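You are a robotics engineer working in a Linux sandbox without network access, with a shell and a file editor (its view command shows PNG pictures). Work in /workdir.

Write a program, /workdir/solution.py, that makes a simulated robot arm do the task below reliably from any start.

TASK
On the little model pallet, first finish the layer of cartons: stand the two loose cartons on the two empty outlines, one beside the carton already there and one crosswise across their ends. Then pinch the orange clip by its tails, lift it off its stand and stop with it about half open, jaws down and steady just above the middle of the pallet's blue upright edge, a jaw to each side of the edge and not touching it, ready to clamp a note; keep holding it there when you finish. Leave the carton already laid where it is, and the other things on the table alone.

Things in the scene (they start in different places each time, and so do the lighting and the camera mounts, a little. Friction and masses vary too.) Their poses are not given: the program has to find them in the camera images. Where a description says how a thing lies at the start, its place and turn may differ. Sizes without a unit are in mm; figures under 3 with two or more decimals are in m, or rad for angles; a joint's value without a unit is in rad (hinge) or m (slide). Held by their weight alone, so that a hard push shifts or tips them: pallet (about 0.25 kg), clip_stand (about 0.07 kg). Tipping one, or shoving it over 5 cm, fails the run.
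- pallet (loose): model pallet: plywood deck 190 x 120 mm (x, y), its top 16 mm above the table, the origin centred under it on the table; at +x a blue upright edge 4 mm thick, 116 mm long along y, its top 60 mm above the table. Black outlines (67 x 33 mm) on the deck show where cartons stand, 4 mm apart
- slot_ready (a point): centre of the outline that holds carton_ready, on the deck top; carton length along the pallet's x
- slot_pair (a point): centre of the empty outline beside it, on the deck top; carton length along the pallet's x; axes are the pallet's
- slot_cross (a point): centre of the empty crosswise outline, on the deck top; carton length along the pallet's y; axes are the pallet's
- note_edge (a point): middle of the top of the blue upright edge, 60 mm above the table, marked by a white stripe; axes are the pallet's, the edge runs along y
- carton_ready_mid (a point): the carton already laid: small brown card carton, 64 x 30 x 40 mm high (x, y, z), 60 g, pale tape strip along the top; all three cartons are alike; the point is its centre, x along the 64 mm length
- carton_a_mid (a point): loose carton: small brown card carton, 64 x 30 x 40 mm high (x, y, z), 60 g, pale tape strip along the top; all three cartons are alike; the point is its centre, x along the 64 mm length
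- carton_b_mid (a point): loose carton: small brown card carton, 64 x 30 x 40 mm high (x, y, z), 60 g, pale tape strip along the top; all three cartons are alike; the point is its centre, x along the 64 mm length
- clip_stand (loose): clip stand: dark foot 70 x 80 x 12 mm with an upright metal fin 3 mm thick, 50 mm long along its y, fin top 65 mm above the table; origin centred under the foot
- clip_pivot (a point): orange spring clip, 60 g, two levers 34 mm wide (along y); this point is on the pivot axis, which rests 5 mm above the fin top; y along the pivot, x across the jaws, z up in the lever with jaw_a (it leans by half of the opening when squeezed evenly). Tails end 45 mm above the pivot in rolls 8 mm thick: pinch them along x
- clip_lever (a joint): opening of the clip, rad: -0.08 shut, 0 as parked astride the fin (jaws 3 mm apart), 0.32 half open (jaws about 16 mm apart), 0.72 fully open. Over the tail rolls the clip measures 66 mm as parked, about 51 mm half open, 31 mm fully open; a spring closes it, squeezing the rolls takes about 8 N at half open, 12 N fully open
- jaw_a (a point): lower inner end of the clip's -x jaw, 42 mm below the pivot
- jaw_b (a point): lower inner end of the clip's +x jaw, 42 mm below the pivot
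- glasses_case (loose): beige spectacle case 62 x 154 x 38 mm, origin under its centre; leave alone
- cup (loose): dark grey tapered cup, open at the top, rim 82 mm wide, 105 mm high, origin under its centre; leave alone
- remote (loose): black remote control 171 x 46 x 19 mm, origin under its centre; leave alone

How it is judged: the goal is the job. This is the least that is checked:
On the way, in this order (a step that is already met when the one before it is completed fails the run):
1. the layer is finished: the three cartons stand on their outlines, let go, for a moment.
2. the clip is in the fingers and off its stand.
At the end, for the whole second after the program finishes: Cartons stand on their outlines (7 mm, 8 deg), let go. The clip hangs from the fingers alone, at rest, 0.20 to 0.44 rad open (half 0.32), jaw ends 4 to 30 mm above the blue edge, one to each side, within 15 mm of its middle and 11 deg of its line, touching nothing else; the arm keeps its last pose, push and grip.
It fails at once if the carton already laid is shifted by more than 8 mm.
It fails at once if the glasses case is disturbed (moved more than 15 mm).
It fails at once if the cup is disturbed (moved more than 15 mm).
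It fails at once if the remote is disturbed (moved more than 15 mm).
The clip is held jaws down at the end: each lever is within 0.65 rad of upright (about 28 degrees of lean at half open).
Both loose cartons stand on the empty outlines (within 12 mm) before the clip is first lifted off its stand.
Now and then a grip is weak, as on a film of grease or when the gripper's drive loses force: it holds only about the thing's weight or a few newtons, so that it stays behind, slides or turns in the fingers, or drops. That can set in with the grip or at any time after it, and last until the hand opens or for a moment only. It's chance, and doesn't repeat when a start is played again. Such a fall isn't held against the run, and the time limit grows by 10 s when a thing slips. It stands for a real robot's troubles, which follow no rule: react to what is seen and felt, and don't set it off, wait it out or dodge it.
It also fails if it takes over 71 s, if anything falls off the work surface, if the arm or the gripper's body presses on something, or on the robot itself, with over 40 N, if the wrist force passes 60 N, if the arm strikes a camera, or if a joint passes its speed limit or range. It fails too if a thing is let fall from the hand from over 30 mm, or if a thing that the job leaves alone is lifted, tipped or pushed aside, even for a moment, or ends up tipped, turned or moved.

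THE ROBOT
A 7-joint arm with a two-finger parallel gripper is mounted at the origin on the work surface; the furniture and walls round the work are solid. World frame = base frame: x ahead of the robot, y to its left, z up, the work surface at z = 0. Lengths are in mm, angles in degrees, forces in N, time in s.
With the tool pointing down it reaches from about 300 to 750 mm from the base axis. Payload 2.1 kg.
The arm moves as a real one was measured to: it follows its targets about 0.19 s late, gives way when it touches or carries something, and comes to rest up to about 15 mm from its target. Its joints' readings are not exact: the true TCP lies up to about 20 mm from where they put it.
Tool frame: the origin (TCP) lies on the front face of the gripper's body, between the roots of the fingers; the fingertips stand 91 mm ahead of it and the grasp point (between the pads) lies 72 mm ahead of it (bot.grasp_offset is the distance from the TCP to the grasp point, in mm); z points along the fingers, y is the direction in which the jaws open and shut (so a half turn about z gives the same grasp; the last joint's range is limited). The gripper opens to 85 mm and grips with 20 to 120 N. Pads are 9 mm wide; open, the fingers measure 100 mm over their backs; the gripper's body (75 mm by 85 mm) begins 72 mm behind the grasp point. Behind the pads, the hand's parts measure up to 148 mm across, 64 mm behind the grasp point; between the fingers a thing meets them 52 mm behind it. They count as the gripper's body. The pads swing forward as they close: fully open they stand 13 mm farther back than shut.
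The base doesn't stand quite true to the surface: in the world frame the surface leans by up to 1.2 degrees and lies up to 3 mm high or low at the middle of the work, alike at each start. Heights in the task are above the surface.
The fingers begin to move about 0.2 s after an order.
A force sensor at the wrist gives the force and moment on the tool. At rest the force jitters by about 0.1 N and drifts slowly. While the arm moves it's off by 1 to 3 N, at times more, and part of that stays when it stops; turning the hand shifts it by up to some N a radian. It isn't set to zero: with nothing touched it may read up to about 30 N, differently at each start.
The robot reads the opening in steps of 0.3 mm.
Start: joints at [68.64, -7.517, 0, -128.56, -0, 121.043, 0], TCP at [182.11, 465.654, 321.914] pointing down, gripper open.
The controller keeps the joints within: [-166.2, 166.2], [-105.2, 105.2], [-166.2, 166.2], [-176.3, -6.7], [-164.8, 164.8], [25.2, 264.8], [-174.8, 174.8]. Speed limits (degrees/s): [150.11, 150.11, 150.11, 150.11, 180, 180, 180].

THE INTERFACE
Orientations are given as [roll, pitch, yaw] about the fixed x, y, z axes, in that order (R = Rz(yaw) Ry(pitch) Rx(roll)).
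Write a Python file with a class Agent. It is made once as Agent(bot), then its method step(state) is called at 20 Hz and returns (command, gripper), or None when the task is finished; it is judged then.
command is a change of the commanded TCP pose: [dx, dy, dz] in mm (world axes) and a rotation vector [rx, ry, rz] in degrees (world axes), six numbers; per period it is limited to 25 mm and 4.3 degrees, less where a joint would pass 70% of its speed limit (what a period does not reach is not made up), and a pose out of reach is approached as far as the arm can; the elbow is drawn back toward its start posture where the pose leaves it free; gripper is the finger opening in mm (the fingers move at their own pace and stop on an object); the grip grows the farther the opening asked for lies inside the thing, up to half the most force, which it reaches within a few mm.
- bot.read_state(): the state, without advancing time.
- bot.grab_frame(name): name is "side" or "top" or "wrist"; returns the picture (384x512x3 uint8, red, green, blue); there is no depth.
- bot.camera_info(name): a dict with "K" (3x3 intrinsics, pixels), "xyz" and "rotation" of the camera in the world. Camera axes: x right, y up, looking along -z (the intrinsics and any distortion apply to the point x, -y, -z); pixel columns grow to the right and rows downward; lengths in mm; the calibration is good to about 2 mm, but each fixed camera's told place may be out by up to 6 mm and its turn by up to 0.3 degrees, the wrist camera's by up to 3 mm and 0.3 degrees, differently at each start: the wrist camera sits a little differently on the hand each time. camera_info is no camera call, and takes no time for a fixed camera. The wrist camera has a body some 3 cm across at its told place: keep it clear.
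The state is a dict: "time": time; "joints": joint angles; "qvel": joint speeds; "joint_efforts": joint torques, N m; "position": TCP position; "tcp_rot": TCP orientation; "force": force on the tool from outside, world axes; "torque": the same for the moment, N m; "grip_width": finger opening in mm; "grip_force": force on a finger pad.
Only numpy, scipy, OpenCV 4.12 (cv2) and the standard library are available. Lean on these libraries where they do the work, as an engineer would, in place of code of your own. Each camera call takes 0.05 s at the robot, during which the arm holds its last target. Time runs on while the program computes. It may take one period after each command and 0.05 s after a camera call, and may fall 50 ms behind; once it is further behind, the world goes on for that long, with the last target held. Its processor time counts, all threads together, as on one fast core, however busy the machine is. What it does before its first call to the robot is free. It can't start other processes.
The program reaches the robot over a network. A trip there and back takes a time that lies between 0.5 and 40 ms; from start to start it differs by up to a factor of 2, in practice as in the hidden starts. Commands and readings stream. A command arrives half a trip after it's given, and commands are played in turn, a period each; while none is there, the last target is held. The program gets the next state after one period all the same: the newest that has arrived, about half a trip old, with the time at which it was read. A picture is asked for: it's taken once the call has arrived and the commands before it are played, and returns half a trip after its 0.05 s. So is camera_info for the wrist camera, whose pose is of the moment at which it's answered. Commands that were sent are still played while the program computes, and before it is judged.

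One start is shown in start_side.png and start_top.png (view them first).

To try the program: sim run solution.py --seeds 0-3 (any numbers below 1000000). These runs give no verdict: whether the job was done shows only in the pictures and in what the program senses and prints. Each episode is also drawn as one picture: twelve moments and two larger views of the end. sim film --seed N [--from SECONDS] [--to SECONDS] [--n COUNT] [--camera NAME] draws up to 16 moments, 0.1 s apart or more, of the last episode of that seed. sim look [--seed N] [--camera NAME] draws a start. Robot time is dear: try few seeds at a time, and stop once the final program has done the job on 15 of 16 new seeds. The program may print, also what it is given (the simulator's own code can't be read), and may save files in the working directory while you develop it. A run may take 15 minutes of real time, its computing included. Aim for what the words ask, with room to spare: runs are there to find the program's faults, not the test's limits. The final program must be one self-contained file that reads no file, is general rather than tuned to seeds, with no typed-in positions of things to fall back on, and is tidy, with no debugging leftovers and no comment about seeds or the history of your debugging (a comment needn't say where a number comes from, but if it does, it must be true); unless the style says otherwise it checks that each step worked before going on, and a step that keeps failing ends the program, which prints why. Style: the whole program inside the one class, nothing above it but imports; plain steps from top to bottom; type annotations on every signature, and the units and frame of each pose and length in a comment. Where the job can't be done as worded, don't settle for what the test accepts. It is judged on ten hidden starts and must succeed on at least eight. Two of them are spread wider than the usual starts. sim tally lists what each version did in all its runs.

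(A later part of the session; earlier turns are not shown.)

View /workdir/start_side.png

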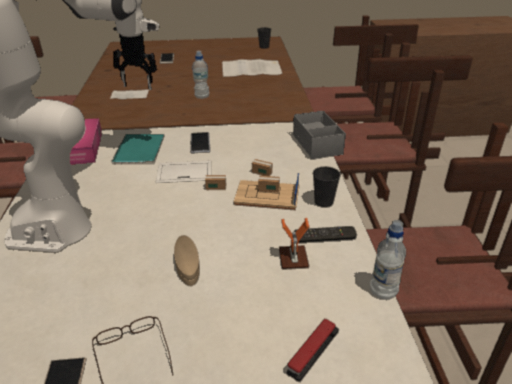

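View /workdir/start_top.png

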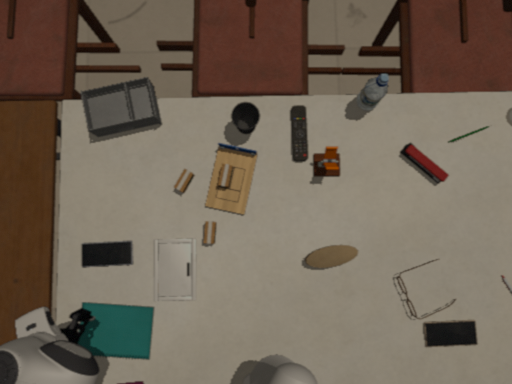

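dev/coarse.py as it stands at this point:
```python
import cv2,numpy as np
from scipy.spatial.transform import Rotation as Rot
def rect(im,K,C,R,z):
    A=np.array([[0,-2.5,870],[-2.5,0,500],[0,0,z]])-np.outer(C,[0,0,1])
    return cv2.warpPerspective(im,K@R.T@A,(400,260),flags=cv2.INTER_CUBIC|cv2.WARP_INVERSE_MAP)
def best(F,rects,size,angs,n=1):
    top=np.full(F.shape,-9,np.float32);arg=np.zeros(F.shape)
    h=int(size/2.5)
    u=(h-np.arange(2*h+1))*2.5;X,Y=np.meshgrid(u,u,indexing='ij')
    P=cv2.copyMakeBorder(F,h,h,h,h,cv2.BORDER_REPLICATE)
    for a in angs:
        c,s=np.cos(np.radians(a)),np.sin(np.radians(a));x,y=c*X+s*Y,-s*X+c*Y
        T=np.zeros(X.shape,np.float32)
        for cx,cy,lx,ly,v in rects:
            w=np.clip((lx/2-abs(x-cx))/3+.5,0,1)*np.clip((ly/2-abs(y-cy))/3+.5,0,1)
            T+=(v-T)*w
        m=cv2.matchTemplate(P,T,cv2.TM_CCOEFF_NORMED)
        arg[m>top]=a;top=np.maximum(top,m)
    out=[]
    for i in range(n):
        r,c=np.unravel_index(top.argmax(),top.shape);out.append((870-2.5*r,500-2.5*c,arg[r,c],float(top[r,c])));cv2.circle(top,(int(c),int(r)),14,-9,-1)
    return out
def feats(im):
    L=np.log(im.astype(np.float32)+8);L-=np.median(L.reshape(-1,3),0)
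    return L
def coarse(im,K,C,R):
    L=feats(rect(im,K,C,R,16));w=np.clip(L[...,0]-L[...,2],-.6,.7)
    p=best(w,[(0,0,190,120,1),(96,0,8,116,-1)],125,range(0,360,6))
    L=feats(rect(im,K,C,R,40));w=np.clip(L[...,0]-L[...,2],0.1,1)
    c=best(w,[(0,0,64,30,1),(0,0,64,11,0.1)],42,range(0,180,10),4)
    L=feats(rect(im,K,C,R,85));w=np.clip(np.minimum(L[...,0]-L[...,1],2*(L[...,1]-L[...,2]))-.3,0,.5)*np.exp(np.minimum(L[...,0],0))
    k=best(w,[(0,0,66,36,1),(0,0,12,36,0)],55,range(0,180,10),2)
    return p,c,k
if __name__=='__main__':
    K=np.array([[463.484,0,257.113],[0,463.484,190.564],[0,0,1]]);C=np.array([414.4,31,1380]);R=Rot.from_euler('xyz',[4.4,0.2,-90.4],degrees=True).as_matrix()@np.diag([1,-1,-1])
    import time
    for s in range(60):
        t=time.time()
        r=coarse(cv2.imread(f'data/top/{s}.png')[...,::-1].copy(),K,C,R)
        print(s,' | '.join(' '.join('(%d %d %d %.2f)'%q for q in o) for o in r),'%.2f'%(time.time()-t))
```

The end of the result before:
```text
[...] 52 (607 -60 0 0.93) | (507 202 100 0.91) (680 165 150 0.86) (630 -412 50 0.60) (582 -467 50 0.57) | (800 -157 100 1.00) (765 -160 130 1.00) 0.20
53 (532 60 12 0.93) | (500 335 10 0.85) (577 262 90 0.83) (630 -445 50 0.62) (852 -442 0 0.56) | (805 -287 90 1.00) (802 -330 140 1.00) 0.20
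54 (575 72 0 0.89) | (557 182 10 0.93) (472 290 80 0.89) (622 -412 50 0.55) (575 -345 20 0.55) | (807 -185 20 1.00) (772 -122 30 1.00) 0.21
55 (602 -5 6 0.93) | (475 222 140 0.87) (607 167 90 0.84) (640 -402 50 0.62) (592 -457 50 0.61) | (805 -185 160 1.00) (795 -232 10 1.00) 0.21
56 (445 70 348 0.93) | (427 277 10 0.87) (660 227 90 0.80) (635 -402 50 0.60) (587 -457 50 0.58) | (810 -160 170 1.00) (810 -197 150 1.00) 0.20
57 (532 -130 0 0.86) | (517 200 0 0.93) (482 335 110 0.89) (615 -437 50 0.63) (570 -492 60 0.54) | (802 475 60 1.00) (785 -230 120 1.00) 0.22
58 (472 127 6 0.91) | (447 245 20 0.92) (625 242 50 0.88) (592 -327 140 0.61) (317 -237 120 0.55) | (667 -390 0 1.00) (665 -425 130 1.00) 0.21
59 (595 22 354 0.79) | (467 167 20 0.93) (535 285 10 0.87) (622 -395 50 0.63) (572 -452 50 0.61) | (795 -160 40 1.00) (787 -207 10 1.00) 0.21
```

```bash
cd /workdir; python3 - <<'E'
src=open('dev/coarse.py').read().split("if __name__")[0]
src=src.replace("m=cv2.matchTemplate(P,T,cv2.TM_CCOEFF_NORMED)","T=T-T.mean();T/=np.linalg.norm(T);k=T.shape;v=cv2.blur(F*F,k)-cv2.blur(F,k)**2;m=cv2.matchTemplate(P,T,cv2.TM_CCORR)/np.sqrt((v+.0016)*T.size)")
open('dev/coarse2.py','w').write(src)
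open('dev/p1.py','w').write(src+'''
import pickle,time
class Agent:
    def __init__(s,bot):
        s.bot=bot;s.st=bot.read_state();s.p=s.st['position'].copy();s.R=Rot.from_euler('xyz',s.st['tcp_rot'],degrees=True);s.g=85;s.log=[];s.shots=[];s.gen=s.main()
    def step(s,st):
        s.st=st;s.log.append((st,s.p.copy(),s.R.as_euler('xyz',degrees=True)))
        return next(s.gen,None)
    def shot(s,tag,n='wrist'):
        s.shots.append(dict(tag=tag,cam=n,im=s.bot.grab_frame(n),info=s.bot.camera_info(n),st=s.bot.read_state()))
        return s.shots[-1]
    def move(s,p,yaw,T,hold=.8):
        p0,R0=s.p.copy(),s.R;R1=Rot.from_euler('xyz',[180,0,yaw],degrees=True);w=(R1*R0.inv()).as_rotvec();n=int(T*20)
        for i in range(1,n+1):
            u=i/n;u=u*u*(3-2*u);pn=p0+(np.array(p)-p0)*u;Rn=Rot.from_rotvec(w*u)*R0
            c=np.r_[pn-s.p,(Rn*s.R.inv()).as_rotvec(degrees=True)];s.p,s.R=pn,Rn
            yield c,s.g
        for i in range(int(hold*20)): yield np.zeros(6),s.g
        print(np.round(p),yaw,'err',np.round(s.st['position']-s.p,1),np.round((Rot.from_euler('xyz',s.st['tcp_rot'],degrees=True)*s.R.inv()).as_rotvec(degrees=True),2),np.round(s.st['joints']),np.round(s.st['force'],1))
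    def main(s):
        t=s.shot('top','top');s.shot('side','side');s.shot('start');i=t['info']
        p,c,k=coarse(t['im'],i['K'],i['xyz'],Rot.from_euler('xyz',i['rotation'],degrees=True).as_matrix()@np.diag([1,-1,-1]))
        print(p,c,k);p=p[0];k=k[0]
        wrap=lambda a,m:(a-m+90)%180-90+m
        for q in c[:2]:
            y=wrap(q[2]+90,60)
            yield from s.move([q[0],q[1],200],y,2);s.shot('carton200')
            yield from s.move([q[0],q[1],160],y,.6);s.shot('carton160');s.shot('side','side');s.shot('top','top')
        y=wrap(p[2]+90,90)
        yield from s.move([p[0],p[1],260],y,2);s.shot('pal260')
        yield from s.move([p[0],p[1],190],y,.8);s.shot('pal190');s.shot('side','side');s.shot('top','top')
        yield from s.move([p[0]-30,p[1],190],y-90,2);s.shot('pal190b')
        yield from s.move([p[0]-30,p[1],290],y-90,1);s.shot('pal290b')
        y=wrap(k[2]+90,90)
        yield from s.move([k[0],k[1],290],y,2);s.shot('clip290')
        yield from s.move([k[0],k[1],240],y,.8);s.shot('clip240');s.shot('side','side');s.shot('top','top')
        for g in (64,51,30,0):
            s.g=g
            yield from s.move([k[0],k[1],240],y,.05,.9);s.shot('grip%d'%g)
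        pickle.dump((s.log,s.shots,(p,c,k)),open('data/p1_%d.pk'%round(p[0]+1000*abs(p[1])),'wb'))
''')
E
sim run dev/p1.py --seeds 0; sim run dev/p1.py --seeds 4; ls data
```

```text
seed 0: ran (28.61 s, 0.17 s of it while the program computed)
  peaks (forces smoothed over 0.04 s; joint_speed as a share of its limit): {'wrist_N': 1.96, 'joint_speed': 0.68}
  printed:
    [(np.float64(290.0), np.float64(500.0), np.float64(90.0), 0.9760955572128296)] [(np.float64(650.0), np.float64(277.5), np.float64(20.0), 0.8563043475151062), (np.float64(447.5), np.float64(227.5), np.float64(170.0), 0.8415268659591675), (np.float64(645.0), np.float64(-427.5), np.float64(50.0), 0.6153753399848938), (np.float64(590.0), np.float64(-492.5), np.float64(60.0), 0.5300776958465576)] [(np.float64(567.5), np.float64(-297.5), np.float64(0.0), 0.776391863822937), (np.float64(607.5), np.float64(-300.0), np.float64(0.0), 0.4181455969810486)]
    [650. 278. 200.] 110.0 err [-4.1 -0.3 -1.7] [ 0.46 -0.4  -0.9 ] [ 29.  35.  -8. -89.   6. 124. -89.] [  4.6   9.7 -16.6]
    [650. 278. 160.] 110.0 err [-5.2 -1.4 -2.8] [ 0.12  0.95 -0.04] [ 27.  38.  -4. -89.   4. 126. -89.] [  4.3   9.9 -16.4]
    [448. 228. 200.] 80.0 err [ 2.5  0.7 -3.5] [0.26 1.21 0.34] [  30.    4.   -4. -135.    2.  138.  -55.] [  5.2  10.  -16.5]
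    [448. 228. 160.] 80.0 err [-2.2 -0.9 -0.5] [0.17 0.89 0.38] [  29.    8.   -3. -137.    2.  144.  -55.] [  4.8   9.8 -16.4]
    [290. 500. 260.] 0.0 err [-1.6 -4.5 -2. ] [0.9  0.25 0.52] [  54.    9.    6. -119.   -0.  128.   59.] [  5.8   9.  -16.6]
    [290. 500. 190.] 0.0 err [-0.5 -2.6 -1.9] [-0.39  1.07  0.4 ] [  56.   16.    3. -120.   -0.  135.   59.] [  5.8   9.3 -16.3]
    [260. 500. 190.] -90.0 err [ 4.   0.6 -4.5] [-1.3  -0.01  0.94] [  67.   15.   -5. -122.    1.  136.  151.] [  5.1   8.1 -16.3]
    [260. 500. 290.] -90.0 err [ 0.2 -0.6 -4.4] [0.53 0.17 0.62] [  66.    5.   -3. -119.    1.  125.  151.] [  5.2   8.  -16.3]
    [ 568. -298.  290.] 90.0 err [-53.5 136.   -4.8] [  0.08   0.39 -50.12] [  38.    3.  -56. -124.    3.  125.  -59.] [  5.5  10.1 -16.3]
    [ 568. -298.  240.] 90.0 err [-52.1 134.9  -3.9] [ -0.33   1.02 -49.83] [  13.    7.  -31. -126.    4.  131.  -61.] [  5.1   9.7 -15.9]
    [ 568. -298.  240.] 90.0 err [-51.4 135.8  -6.7] [  0.43   1.18 -49.62] [   4.    7.  -22. -126.    4.  131.  -61.] [  5.4   9.7 -16.4]
    [ 568. -298.  240.] 90.0 err [-51.4 135.5  -6.6] [  0.6    1.2  -49.11] [  -2.    6.  -16. -126.    3.  131.  -61.] [  5.5   9.8 -16.1]
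    [ 568. -298.  240.] 90.0 err [-51.4 135.4  -6.6] [  0.71   1.21 -48.79] [  -7.    6.  -11. -126.    3.  131.  -61.] [  5.4   9.8 -16.2]
    [ 568. -298.  240.] 90.0 err [-51.4 135.4  -6.6] [  0.74   1.22 -48.78] [ -10.    6.   -8. -126.    2.  131.  -60.] [  5.3   9.8 -16.2]
seed 0 drawn, picture: /workdir/pics/film_3_0.png
1 run
seed 4: ran (28.49 s, 0.18 s of it while the program computed)
  peaks (forces smoothed over 0.04 s; joint_speed as a share of its limit): {'wrist_N': 1.9, 'joint_speed': 0.63}
  printed:
    [(np.float64(222.5), np.float64(440.0), np.float64(18.0), 1.0553481578826904)] [(np.float64(440.0), np.float64(230.0), np.float64(60.0), 0.9061717987060547), (np.float64(522.5), np.float64(382.5), np.float64(140.0), 0.7932032346725464), (np.float64(632.5), np.float64(-425.0), np.float64(50.0), 0.6458612680435181), (np.float64(855.0), np.float64(-415.0), np.float64(0.0), 0.5974301695823669)] [(np.float64(512.5), np.float64(-322.5), np.float64(0.0), 0.7941213846206665), (np.float64(550.0), np.float64(-322.5), np.float64(0.0), 0.40747183561325073)]
    [440. 230. 200.] -30.0 err [-5.3 -5.1 -0.1] [-0.75  0.28  1.04] [  38.    2.  -11. -138.   -0.  139.   57.] [-11.2  -0.1  -3.4]
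    [440. 230. 160.] -30.0 err [-1.8 -3.1 -1. ] [-0.94  0.45  0.63] [  34.    7.   -7. -138.    0.  144.   57.] [-11.1  -0.3  -3.5]
    [522. 382. 200.] 50.0 err [-3.8 -2.4 -1.1] [ 0.68 -0.32 -1.05] [  31.   24.    5. -106.   -2.  130.  -11.] [-11.5  -0.8  -3.3]
    [522. 382. 160.] 50.0 err [-4.  -4.3 -2.1] [-0.62  0.47 -0.81] [  33.   28.    3. -106.   -2.  133.  -11.] [-11.3  -0.8  -3.4]
    [222. 440. 260.] 108.0 err [ 4.5  3.6 -4. ] [-0.07 -0.81 -0.68] [  52.   -3.   11. -134.   -0.  131.  -44.] [-11.   -1.1  -3.4]
    [222. 440. 190.] 108.0 err [-0.5 -2.4 -1. ] [-0.57  0.52 -0.65] [  57.    3.    6. -138.   -0.  140.  -44.] [-11.2  -1.   -3.4]
    [192. 440. 190.] 18.0 err [ 3.1  0.9 -3.8] [-1.    0.42  0.73] [  64.    2.    3. -139.   -0.  141.   48.] [-11.6  -0.7  -3.7]
    [192. 440. 290.] 18.0 err [ 2.7 -1.4 -4.2] [ 0.3  -0.59  0.7 ] [  64.   -9.    2. -136.   -0.  127.   48.] [-11.5  -0.4  -3.5]
    [ 512. -322.  290.] 90.0 err [-29.5  67.6  -5.2] [ 0.03  0.13 -0.89] [  23.    4.  -51. -122.    4.  125. -120.] [-11.6  -1.1  -3.5]
    [ 512. -322.  240.] 90.0 err [-28.9  67.2  -3.4] [ 0.28  0.9  -0.59] [  -0.    8.  -28. -124.    4.  130. -120.] [-11.4  -1.1  -3.4]
    [ 512. -322.  240.] 90.0 err [-28.1  67.9  -6.2] [ 0.96  0.62 -0.34] [  -8.    8.  -20. -124.    4.  131. -120.] [-11.3  -1.   -3.4]
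    [ 512. -322.  240.] 90.0 err [-28.2  67.6  -6.1] [1.1  0.55 0.18] [ -14.    7.  -14. -124.    3.  131. -120.] [-11.4  -1.1  -3.5]
    [ 512. -322.  240.] 90.0 err [-28.2  67.5  -6.1] [1.17 0.5  0.46] [ -18.    7.  -10. -124.    3.  131. -120.] [-11.4  -1.1  -3.4]
    [ 512. -322.  240.] 90.0 err [-28.2  67.5  -6. ] [1.2  0.49 0.46] [ -21.    7.   -7. -124.    2.  131. -120.] [-11.4  -0.9  -3.5]
seed 4 drawn, picture: /workdir/pics/film_4_4.png
1 run
p1_440222.pk
p1_500290.pk
top
wr
```

```bash
cd /workdir; cat > dev/show.py <<'E'
import pickle,sys,cv2,numpy as np
def mont(ims,n,fn='m.png'):
    ims=list(ims)
    while len(ims)%n: ims.append(np.zeros_like(ims[0]))
    cv2.imwrite(fn,np.vstack([np.hstack(ims[i:i+n]) for i in range(0,len(ims),n)])[...,::-1])
if __name__=='__main__':
    ims=[]
    for f in sys.argv[2:]:
        for s in pickle.load(open(f,'rb'))[1]:
            if any(s['tag'].startswith(t) for t in sys.argv[1].split(',')):
                im=s['im'].copy();cv2.putText(im,s['tag'],(5,15),0,.5,(255,255,0));ims.append(im)
    mont(ims,4)
E
python3 dev/show.py carton,clip240,grip51,grip0,clip290 data/p1_*.pk
```

View /workdir/m.png

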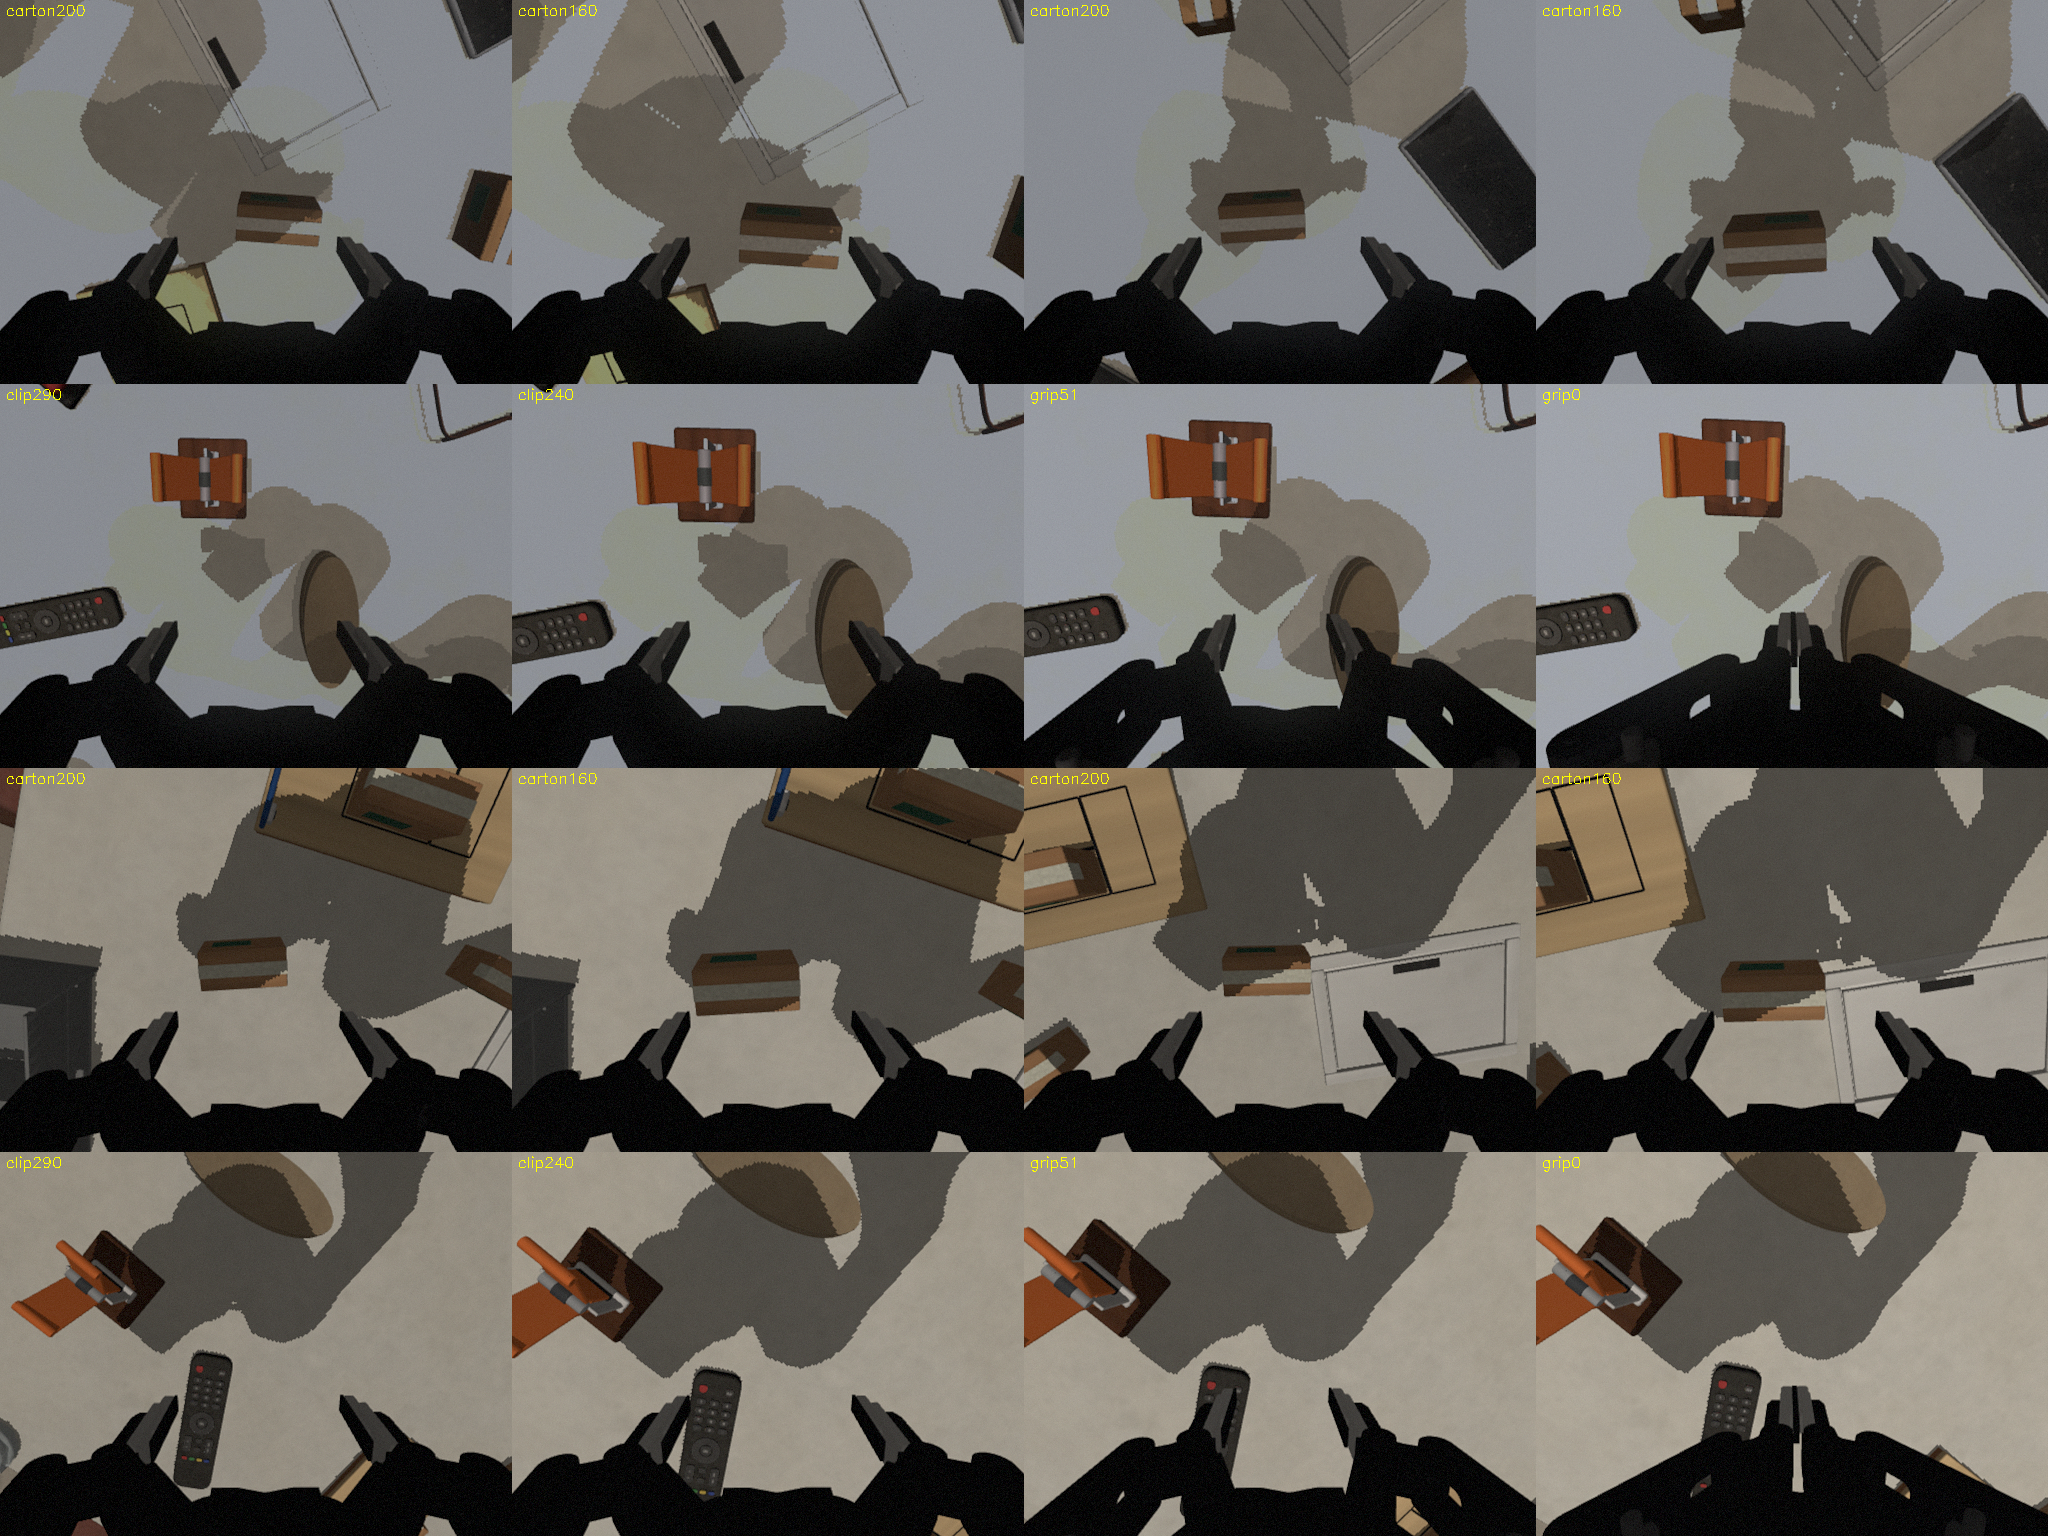

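```bash
cd /workdir; python3 -c "import matplotlib" ; cat > dev/plot.py <<'E'
import cv2,numpy as np
def plot(t,series,W=1800,H=260,fn='m.png'):
    rows=[]
    cols=[(0,0,220),(0,150,0),(220,0,0),(0,0,0),(200,0,200),(0,160,200),(160,160,0)]
    for name,Y,*lim in series:
        Y=np.asarray(Y,float).reshape(len(t),-1);im=np.full((H,W,3),255,np.uint8)
        lo,hi=lim if lim else (np.nanmin(Y),np.nanmax(Y)+1e-6)
        X=(t-t[0])/(t[-1]-t[0])*(W-60)+50;f=lambda y:H-10-(np.clip(y,lo,hi)-lo)/(hi-lo)*(H-20)
        for v in np.linspace(lo,hi,9): cv2.line(im,(50,int(f(v))),(W,int(f(v))),(220,220,220));cv2.putText(im,'%.1f'%v,(0,int(f(v))+4),0,.4,(0,0,0))
        for s in range(int(t[0])+1,int(t[-1])+1):
            x=int(np.interp(s,t,X));cv2.line(im,(x,0),(x,H),(220,220,220));cv2.putText(im,str(s),(x,H-1),0,.35,(0,0,0))
        for j in range(Y.shape[1]): cv2.polylines(im,[np.c_[X,f(Y[:,j])].astype(np.int32)],False,cols[j],1,cv2.LINE_AA)
        cv2.putText(im,name,(60,20),0,.6,(0,0,0));rows.append(im)
    cv2.imwrite(fn,np.vstack(rows))
E
cat > dev/a1.py <<'E'
import pickle,numpy as np,sys;sys.path.insert(0,'dev')
from plot import plot
from scipy.spatial.transform import Rotation as Rot
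log=pickle.load(open('data/p1_440222.pk','rb'))[0]
t=np.array([l[0]['time'] for l in log]);P=np.array([l[0]['position'] for l in log]);C=np.array([l[1] for l in log])
R=Rot.from_euler('xyz',[l[0]['tcp_rot'] for l in log],degrees=True);RC=Rot.from_euler('xyz',[l[2] for l in log],degrees=True)
i=np.maximum(np.arange(len(t))-4,0)
F=np.array([l[0]['force'] for l in log])
plot(t,[('vel',np.gradient(C,axis=0)*20),('err vs delayed',P-C[i],-12,12),('rot err',(R*RC[i].inv()).as_rotvec(degrees=True),-2,2),('force',F-F[0]),('grip',[l[0]['grip_width'] for l in log])])
print([(round(l[0]['time'],2),round(l[0]['grip_width'],1),round(l[0]['grip_force'],1)) for l in log[-80:]])
E
python3 dev/a1.py
```

View /workdir/m.png

```text
[(22.84, 85.1, 0.0), (22.89, 85.1, 0.0), (22.94, 85.1, 0.0), (22.99, 85.1, 0.0), (23.21, 85.1, 0.0), (23.26, 85.1, 0.0), (23.31, 85.1, 0.0), (23.36, 85.1, 0.0), (23.41, 79.0, 0.0), (23.46, 71.5, 0.0), (23.51, 64.7, 0.0), (23.56, 64.0, 0.0), (23.61, 64.0, 0.0), (23.66, 64.0, 0.0), (23.71, 64.0, 0.0), (23.76, 64.0, 0.0), (23.81, 64.0, 0.0), (23.86, 64.0, 0.0), (23.91, 64.0, 0.0), (23.96, 64.0, 0.0), (24.01, 64.0, 0.0), (24.06, 64.0, 0.0), (24.11, 64.0, 0.0), (24.22, 64.0, 0.0), (24.27, 64.0, 0.0), (24.32, 64.0, 0.0), (24.37, 64.0, 0.0), (24.42, 58.2, 0.0), (24.47, 51.7, 0.0), (24.52, 51.0, 0.0), (24.57, 51.0, 0.0), (24.62, 51.0, 0.0), (24.67, 51.0, 0.0), (24.72, 51.0, 0.0), (24.77, 51.0, 0.0), (24.82, 51.0, 0.0), (24.87, 51.0, 0.0), (24.92, 51.0, 0.0), (24.97, 51.0, 0.0), (25.02, 51.0, 0.0), (25.07, 51.0, 0.0), (25.12, 51.0, 0.0), (25.23, 51.0, 0.0), (25.27, 51.0, 0.0), (25.32, 51.0, 0.0), (25.38, 51.0, 0.0), (25.43, 45.2, 0.0), (25.48, 37.7, 0.0), (25.52, 30.9, 0.0), (25.57, 29.9, 0.0), (25.62, 29.9, 0.0), (25.68, 29.9, 0.0), (25.73, 29.9, 0.0), (25.77, 29.9, 0.0), (25.82, 29.9, 0.0), (25.88, 29.9, 0.0), (25.93, 29.9, 0.0), (25.98, 29.9, 0.0), (26.02, 29.9, 0.0), (26.07, 29.9, 0.0), (26.12, 29.9, 0.0), (26.23, 29.9, 0.0), (26.28, 29.9, 0.0), (26.33, 29.9, 0.0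), (26.38, 29.9, 0.0), (26.43, 24.0, 0.0), (26.48, 16.6, 0.0), (26.53, 9.1, 0.0), (26.58, 1.6, 0.0), (26.63, 0.0, 0.0), (26.68, 0.0, 0.0), (26.73, 0.0, 0.0), (26.78, 0.0, 0.0), (26.83, 0.0, 0.0), (26.88, 0.0, 0.0), (26.93, 0.0, 0.0), (26.98, 0.0, 0.0), (27.03, 0.0, 0.0), (27.08, 0.0, 0.0), (27.13, 0.0, 0.0)]
Traceback (most recent call last):
  File "<string>", line 1, in <module>
    import matplotlib
ModuleNotFoundError: No module named 'matplotlib'
```

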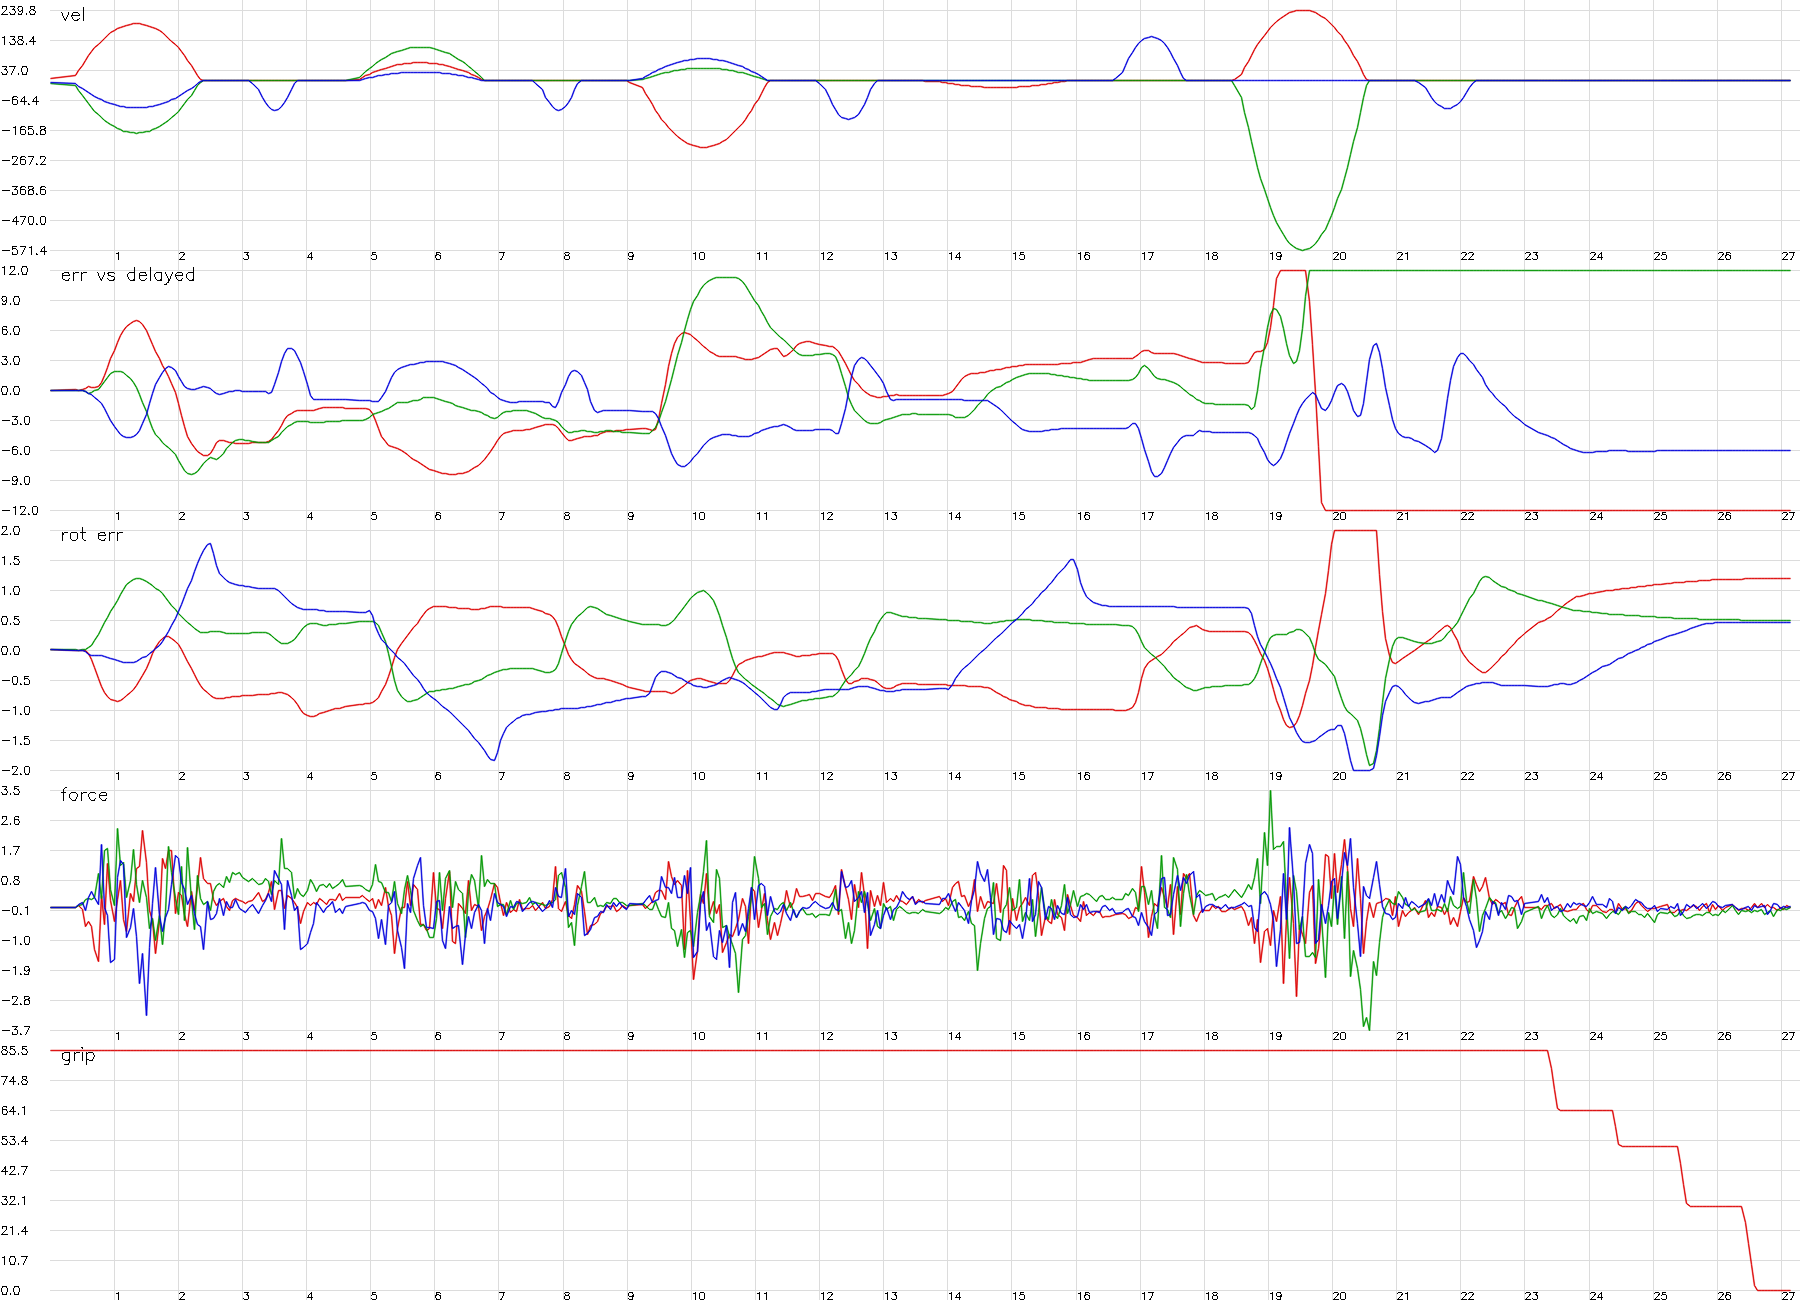

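```bash
cd /workdir; cat > dev/a2.py <<'E'
import pickle,numpy as np,sys,cv2;sys.path.insert(0,'dev')
from show import mont
A=pickle.load(open('data/p1_440222.pk','rb'))[1];B=pickle.load(open('data/p1_500290.pk','rb'))[1]
g=lambda S,t,k=0:[s for s in S if s['tag']==t][k]['im']
ims=[]
for im,x,y in((g(A,'carton160'),205,180),(g(B,'carton160',1),170,170),(g(B,'carton200',1),0,30),(g(A,'clip240'),110,35),(g(B,'clip290'),5,75)):
    c=im[y:y+110,x:x+160];L=np.log(cv2.GaussianBlur(c.astype(np.float32),(0,0),.7)+4)
    gr=lambda v:cv2.cvtColor(np.clip(v,0,255).astype(np.uint8),cv2.COLOR_GRAY2BGR)
    for q in (np.clip(c*1.8,0,255).astype(np.uint8),gr((L[...,0]-L[...,2])*130+50),gr((L[...,0]-L[...,1])*250+50)): ims.append(cv2.resize(q,None,fx=3.5,fy=3.5,interpolation=cv2.INTER_CUBIC))
mont(ims,3)
E
python3 dev/a2.py
```

View /workdir/m.png

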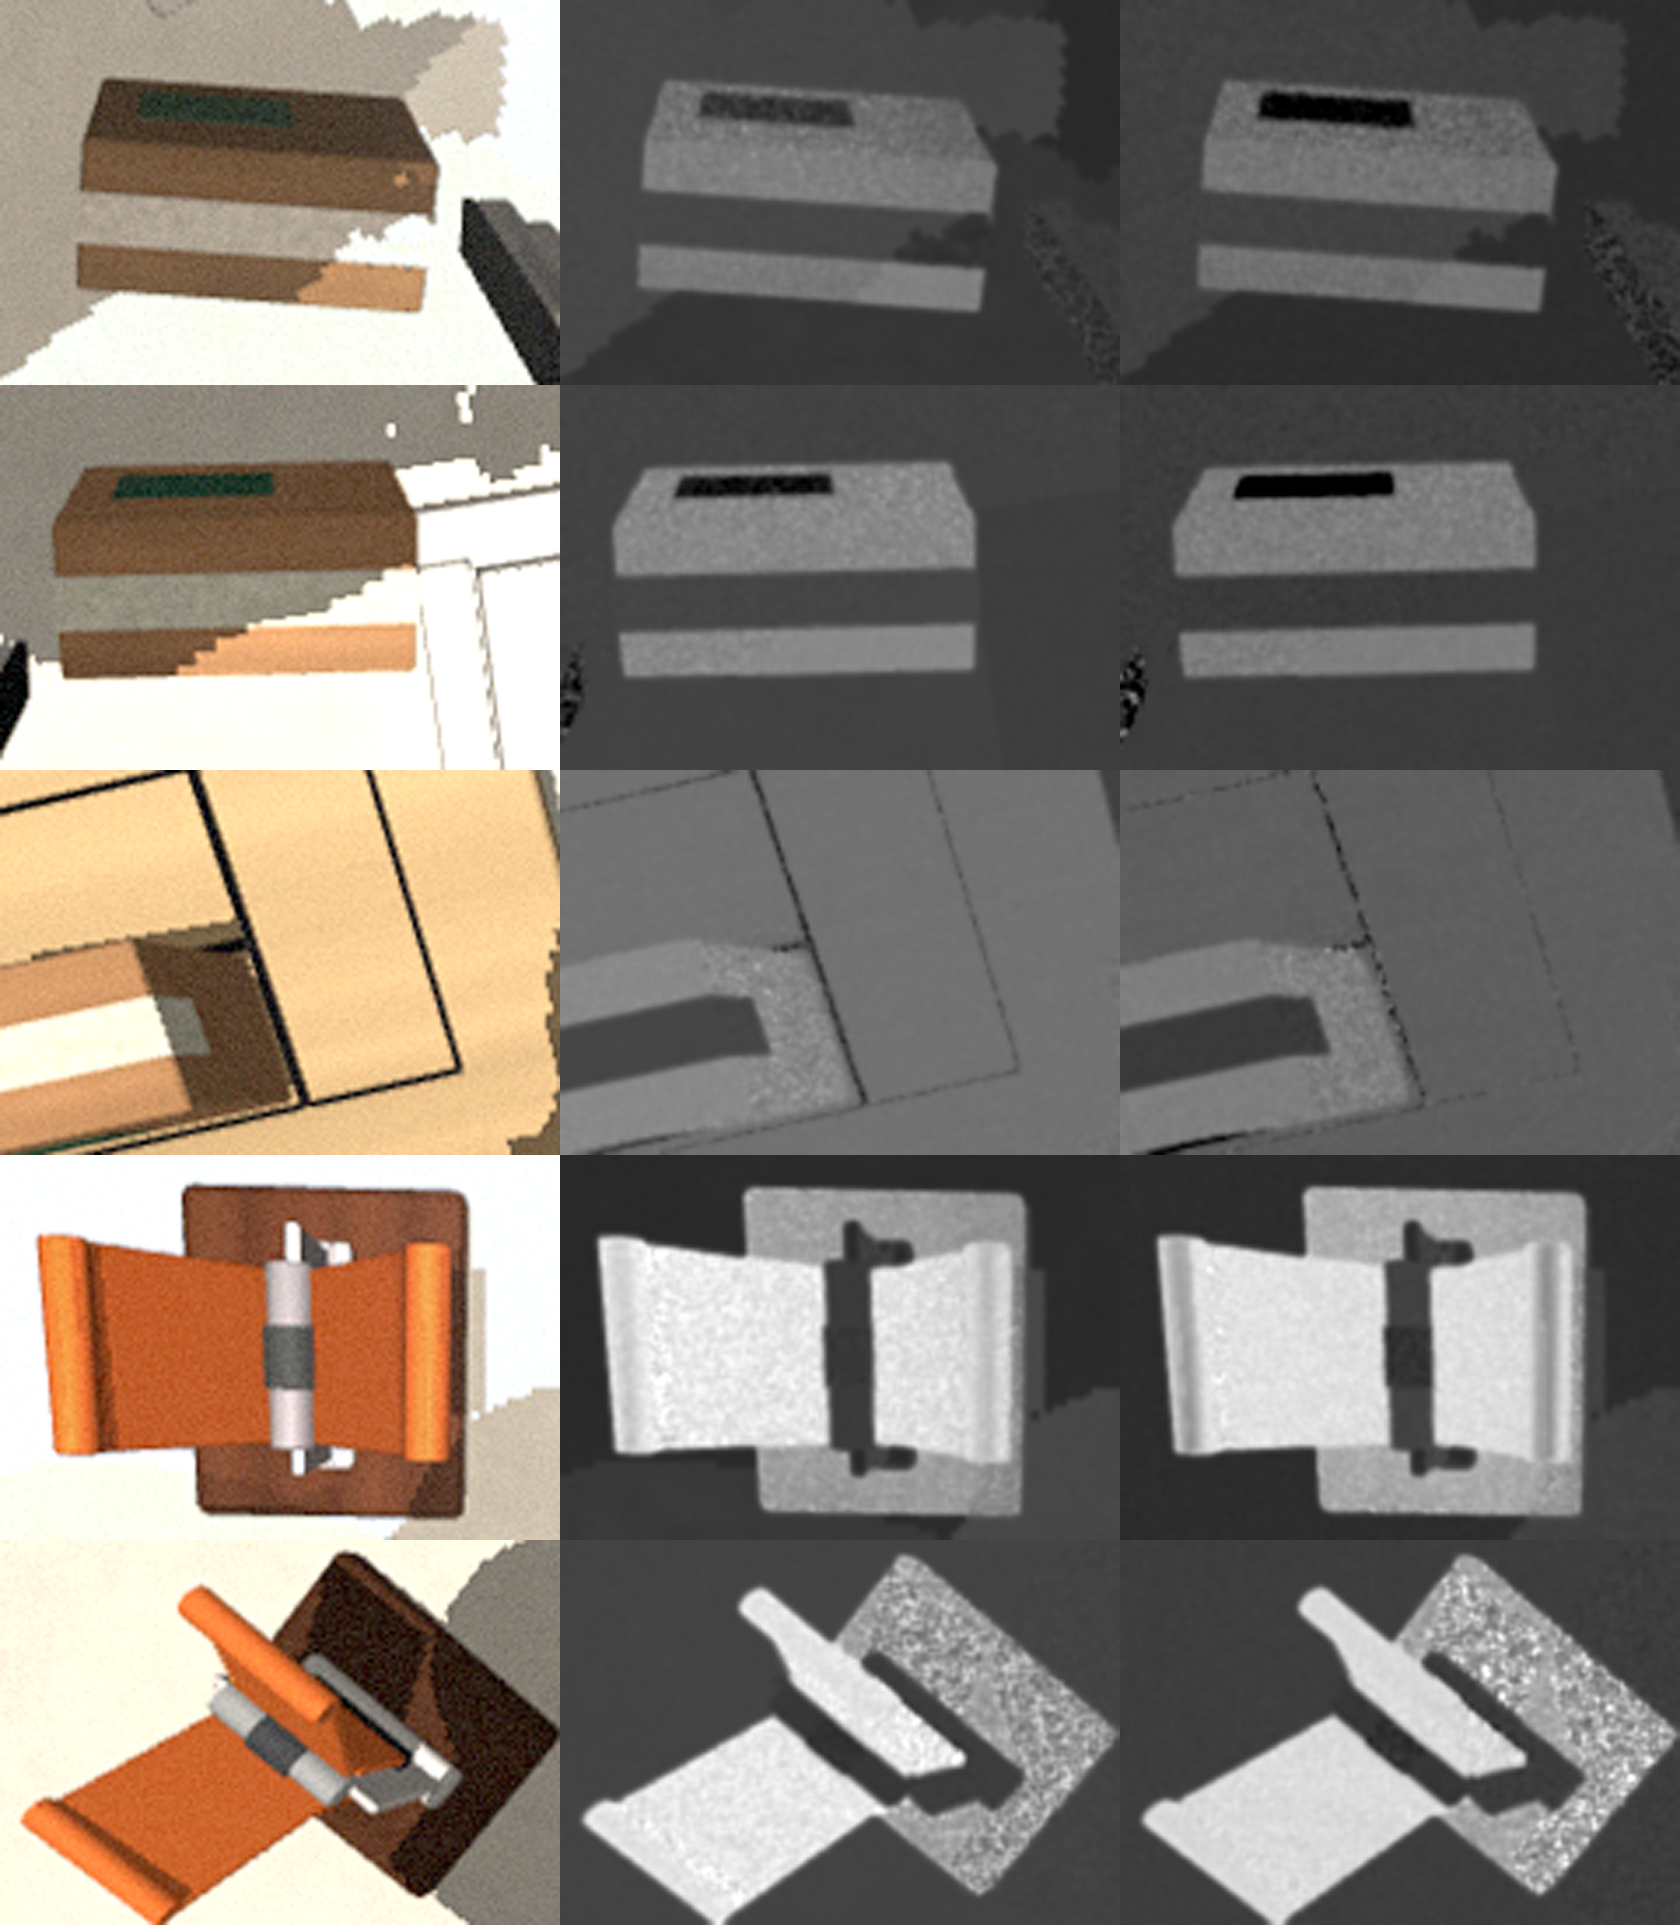

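```bash
cd /workdir; python3 - <<'E'
s=open('dev/coarse2.py').read()
s=s.replace("P=cv2.copyMakeBorder(F,h,h,h,h,cv2.BORDER_REPLICATE)","P=cv2.copyMakeBorder(F,h,h,h,h,cv2.BORDER_REFLECT_101)")
open('dev/coarse2.py','w').write(s)
main="if __name__"+open('dev/coarse.py').read().split("if __name__")[1]
open('dev/c3.py','w').write(s+main)
p=open('dev/p1.py').read()
ag=p[p.index('import pickle,time'):]
a=ag.index("    def move(");b=ag.index("    def main")
ag=ag[:a]+'''    def tick(s):
        s.hist=(s.hist+[(s.p.copy(),s.R)])[-6:]
        p,R=s.hist[0];Rm=Rot.from_euler('xyz',s.st['tcp_rot'],degrees=True)
        e=p-s.st['position'];er=(R*Rm.inv()).as_rotvec(degrees=True)
        v=np.linalg.norm(s.p-p)*4;k=.16/(1+v/60)
        s.b=np.clip(s.b+k*np.r_[e,er],-s.lim,s.lim)
        pc,Rc=s.p+s.b[:3],Rot.from_rotvec(s.b[3:],degrees=True)*s.R
        c=np.r_[pc-s.pc,(Rc*s.Rc.inv()).as_rotvec(degrees=True)];s.pc,s.Rc=pc,Rc
        return c,s.g
    def move(s,p,yaw,T,hold=1.0):
        p0,R0=s.p.copy(),s.R;R1=Rot.from_euler('xyz',[180,0,yaw],degrees=True);w=(R1*R0.inv()).as_rotvec();n=int(T*20)
        for i in range(1,n+1):
            u=i/n;u=u*u*(3-2*u);s.p=p0+(np.array(p)-p0)*u;s.R=Rot.from_rotvec(w*u)*R0
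            yield s.tick()
        for i in range(int(hold*20)): yield s.tick()
        print(np.round(p),yaw,'err',np.round(s.st['position']-s.p,1),np.round((Rot.from_euler('xyz',s.st['tcp_rot'],degrees=True)*s.R.inv()).as_rotvec(degrees=True),2),np.round(s.st['joints']),np.round(s.b,1))
'''+ag[b:]
ag=ag.replace("s.g=85;","s.g=85;s.hist=[];s.b=np.zeros(6);s.lim=np.array([15,15,15,3,3,3]);s.pc,s.Rc=s.p.copy(),s.R;")
ag=ag.replace("for q in c[:2]:","for q in c[:1]:").replace("for g in (64,51,30,0):","for g in ():").replace("p1_","p2_").replace("k[1],240]","k[1],250]")
open('dev/p2.py','w').write(s+ag)
E
python3 dev/c3.py | awk -F'|' '{print $1 "|" $3}'
```

```text
0 (565 107 0 0.90) | (545 -307 0 0.78) (585 -310 0 0.41) 0.17
1 (620 -12 18 0.92) | (620 -257 10 0.80) (580 -265 10 0.40) 0.15
2 (572 40 6 0.91) | (530 -282 20 0.81) (495 -297 20 0.41) 0.15
3 (562 -62 6 0.91) | (522 -262 140 0.77) (557 -270 20 0.39) 0.15
4 (502 80 348 0.93) | (497 -312 0 0.80) (537 -312 0 0.41) 0.15
5 (605 17 6 0.92) | (487 -352 140 0.75) (522 -357 30 0.42) 0.15
6 (605 -10 354 0.90) | (547 -165 40 0.75) (517 -187 40 0.33) 0.15
7 (577 102 354 0.92) | (570 -150 170 0.80) (607 -157 170 0.43) 0.15
8 (607 77 12 0.92) | (457 -352 170 0.74) (495 -357 170 0.42) 0.15
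9 (620 -17 12 0.89) | (535 -187 140 0.74) (570 -207 150 0.37) 0.15
10 (567 -32 348 0.91) | (492 -307 170 0.81) (532 -315 170 0.45) 0.15
11 (445 -107 342 0.94) | (522 -295 10 0.78) (485 -307 20 0.46) 0.15
12 (460 -5 348 0.90) | (615 -167 0 0.80) (655 -167 0 0.43) 0.15
13 (487 -22 354 0.91) | (557 -180 20 0.80) (595 -170 10 0.42) 0.15
14 (490 57 348 0.92) | (595 -172 40 0.79) (625 -147 40 0.41) 0.15
15 (602 25 12 0.88) | (560 -160 10 0.75) (600 -157 0 0.43) 0.15
16 (607 -100 0 0.90) | (502 -362 160 0.76) (845 -402 0 0.38) 0.15
17 (527 -5 354 0.94) | (532 -280 170 0.74) (492 -272 170 0.40) 0.15
18 (570 -50 18 0.89) | (582 -205 60 0.83) (585 -170 120 0.37) 0.15
19 (567 -50 12 0.90) | (542 -330 150 0.72) (577 -332 40 0.41) 0.15
20 (507 -20 0 0.92) | (420 -310 0 0.46) (460 -310 0 0.33) 0.15
21 (555 -80 342 0.91) | (487 -260 10 0.85) (450 -265 10 0.42) 0.15
22 (570 -67 0 0.92) | (395 -295 10 0.76) (432 -292 0 0.37) 0.15
23 (610 -37 342 0.90) | (500 -295 150 0.72) (535 -297 30 0.45) 0.15
24 (480 62 0 0.92) | (605 -255 10 0.77) (645 -252 0 0.38) 0.15
25 (557 -35 348 0.90) | (430 -272 160 0.67) (392 -262 170 0.42) 0.15
26 (457 -75 342 0.88) | (517 -297 0 0.77) (557 -297 0 0.49) 0.15
27 (607 -37 354 0.92) | (420 -100 140 0.82) (387 -80 150 0.36) 0.15
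28 (495 -85 348 0.88) | (610 -232 10 0.76) (650 -225 10 0.37) 0.15
29 (567 -97 348 0.90) | (447 -385 170 0.78) (487 -392 170 0.43) 0.15
30 (502 50 354 0.92) | (625 -282 30 0.70) (660 -265 30 0.37) 0.15
31 (577 -120 0 0.92) | (410 -177 40 0.87) (380 -202 40 0.41) 0.16
32 (505 5 354 0.92) | (602 -292 30 0.73) (635 -275 20 0.35) 0.16
33 (437 -10 348 0.90) | (595 -220 170 0.78) (635 -222 0 0.42) 0.15
34 (560 -2 348 0.80) | (480 -127 170 0.78) (442 -120 170 0.39) 0.15
35 (512 -35 12 0.88) | (525 -175 10 0.72) (565 -170 10 0.47) 0.15
36 (592 -125 354 0.93) | (485 -380 20 0.76) (450 -392 20 0.37) 0.15
37 (455 -27 6 0.92) | (390 -355 170 0.78) (427 -360 170 0.39) 0.16
38 (477 115 0 0.95) | (412 -232 170 0.80) (452 -237 170 0.44) 0.15
39 (497 -65 354 0.93) | (637 -320 30 0.76) (672 -305 20 0.38) 0.16
40 (487 -80 342 0.93) | (560 -347 140 0.61) (595 -355 30 0.43) 0.15
41 (437 -55 0 0.92) | (527 -317 10 0.46) (487 -325 10 0.25) 0.15
42 (500 -50 0 0.94) | (382 -350 140 0.62) (417 -357 20 0.30) 0.15
43 (592 -25 6 0.93) | (615 -222 10 0.81) (652 -215 10 0.46) 0.15
44 (555 67 18 0.92) | (522 -232 160 0.78) (485 -222 170 0.43) 0.15
45 (472 -60 354 0.93) | (485 -247 170 0.78) (445 -240 170 0.43) 0.15
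46 (615 42 0 0.92) | (430 -272 0 0.60) (470 -272 0 0.46) 0.15
47 (597 67 342 0.91) | (465 -382 160 0.78) (505 -392 170 0.43) 0.15
48 (532 -55 6 0.91) | (640 -222 10 0.75) (607 -207 120 0.39) 0.15
49 (502 -75 354 0.93) | (467 -305 0 0.76) (505 -302 0 0.48) 0.15
50 (870 -495 90 0.93) | (420 -252 0 0.82) (460 -252 0 0.41) 0.15
51 (545 -55 354 0.91) | (497 -335 0 0.74) (537 -340 170 0.44) 0.15
52 (607 -60 0 0.91) | (442 -350 0 0.80) (482 -350 0 0.43) 0.15
53 (532 60 12 0.91) | (617 -255 10 0.77) (660 -250 10 0.40) 0.15
54 (575 72 0 0.87) | (570 -332 20 0.63) (532 -345 20 0.29) 0.15
55 (602 -5 6 0.92) | (585 -312 0 0.71) (627 -315 0 0.37) 0.15
56 (445 70 348 0.91) | (442 -240 170 0.81) (405 -232 170 0.45) 0.14
57 (870 -45 270 0.86) | (455 -270 30 0.82) (492 -255 20 0.39) 0.14
58 (472 127 6 0.89) | (582 -312 150 0.56) (617 -315 30 0.35) 0.14
59 (870 -460 90 0.85) | (515 -112 160 0.79) (555 -120 170 0.44) 0.15
```

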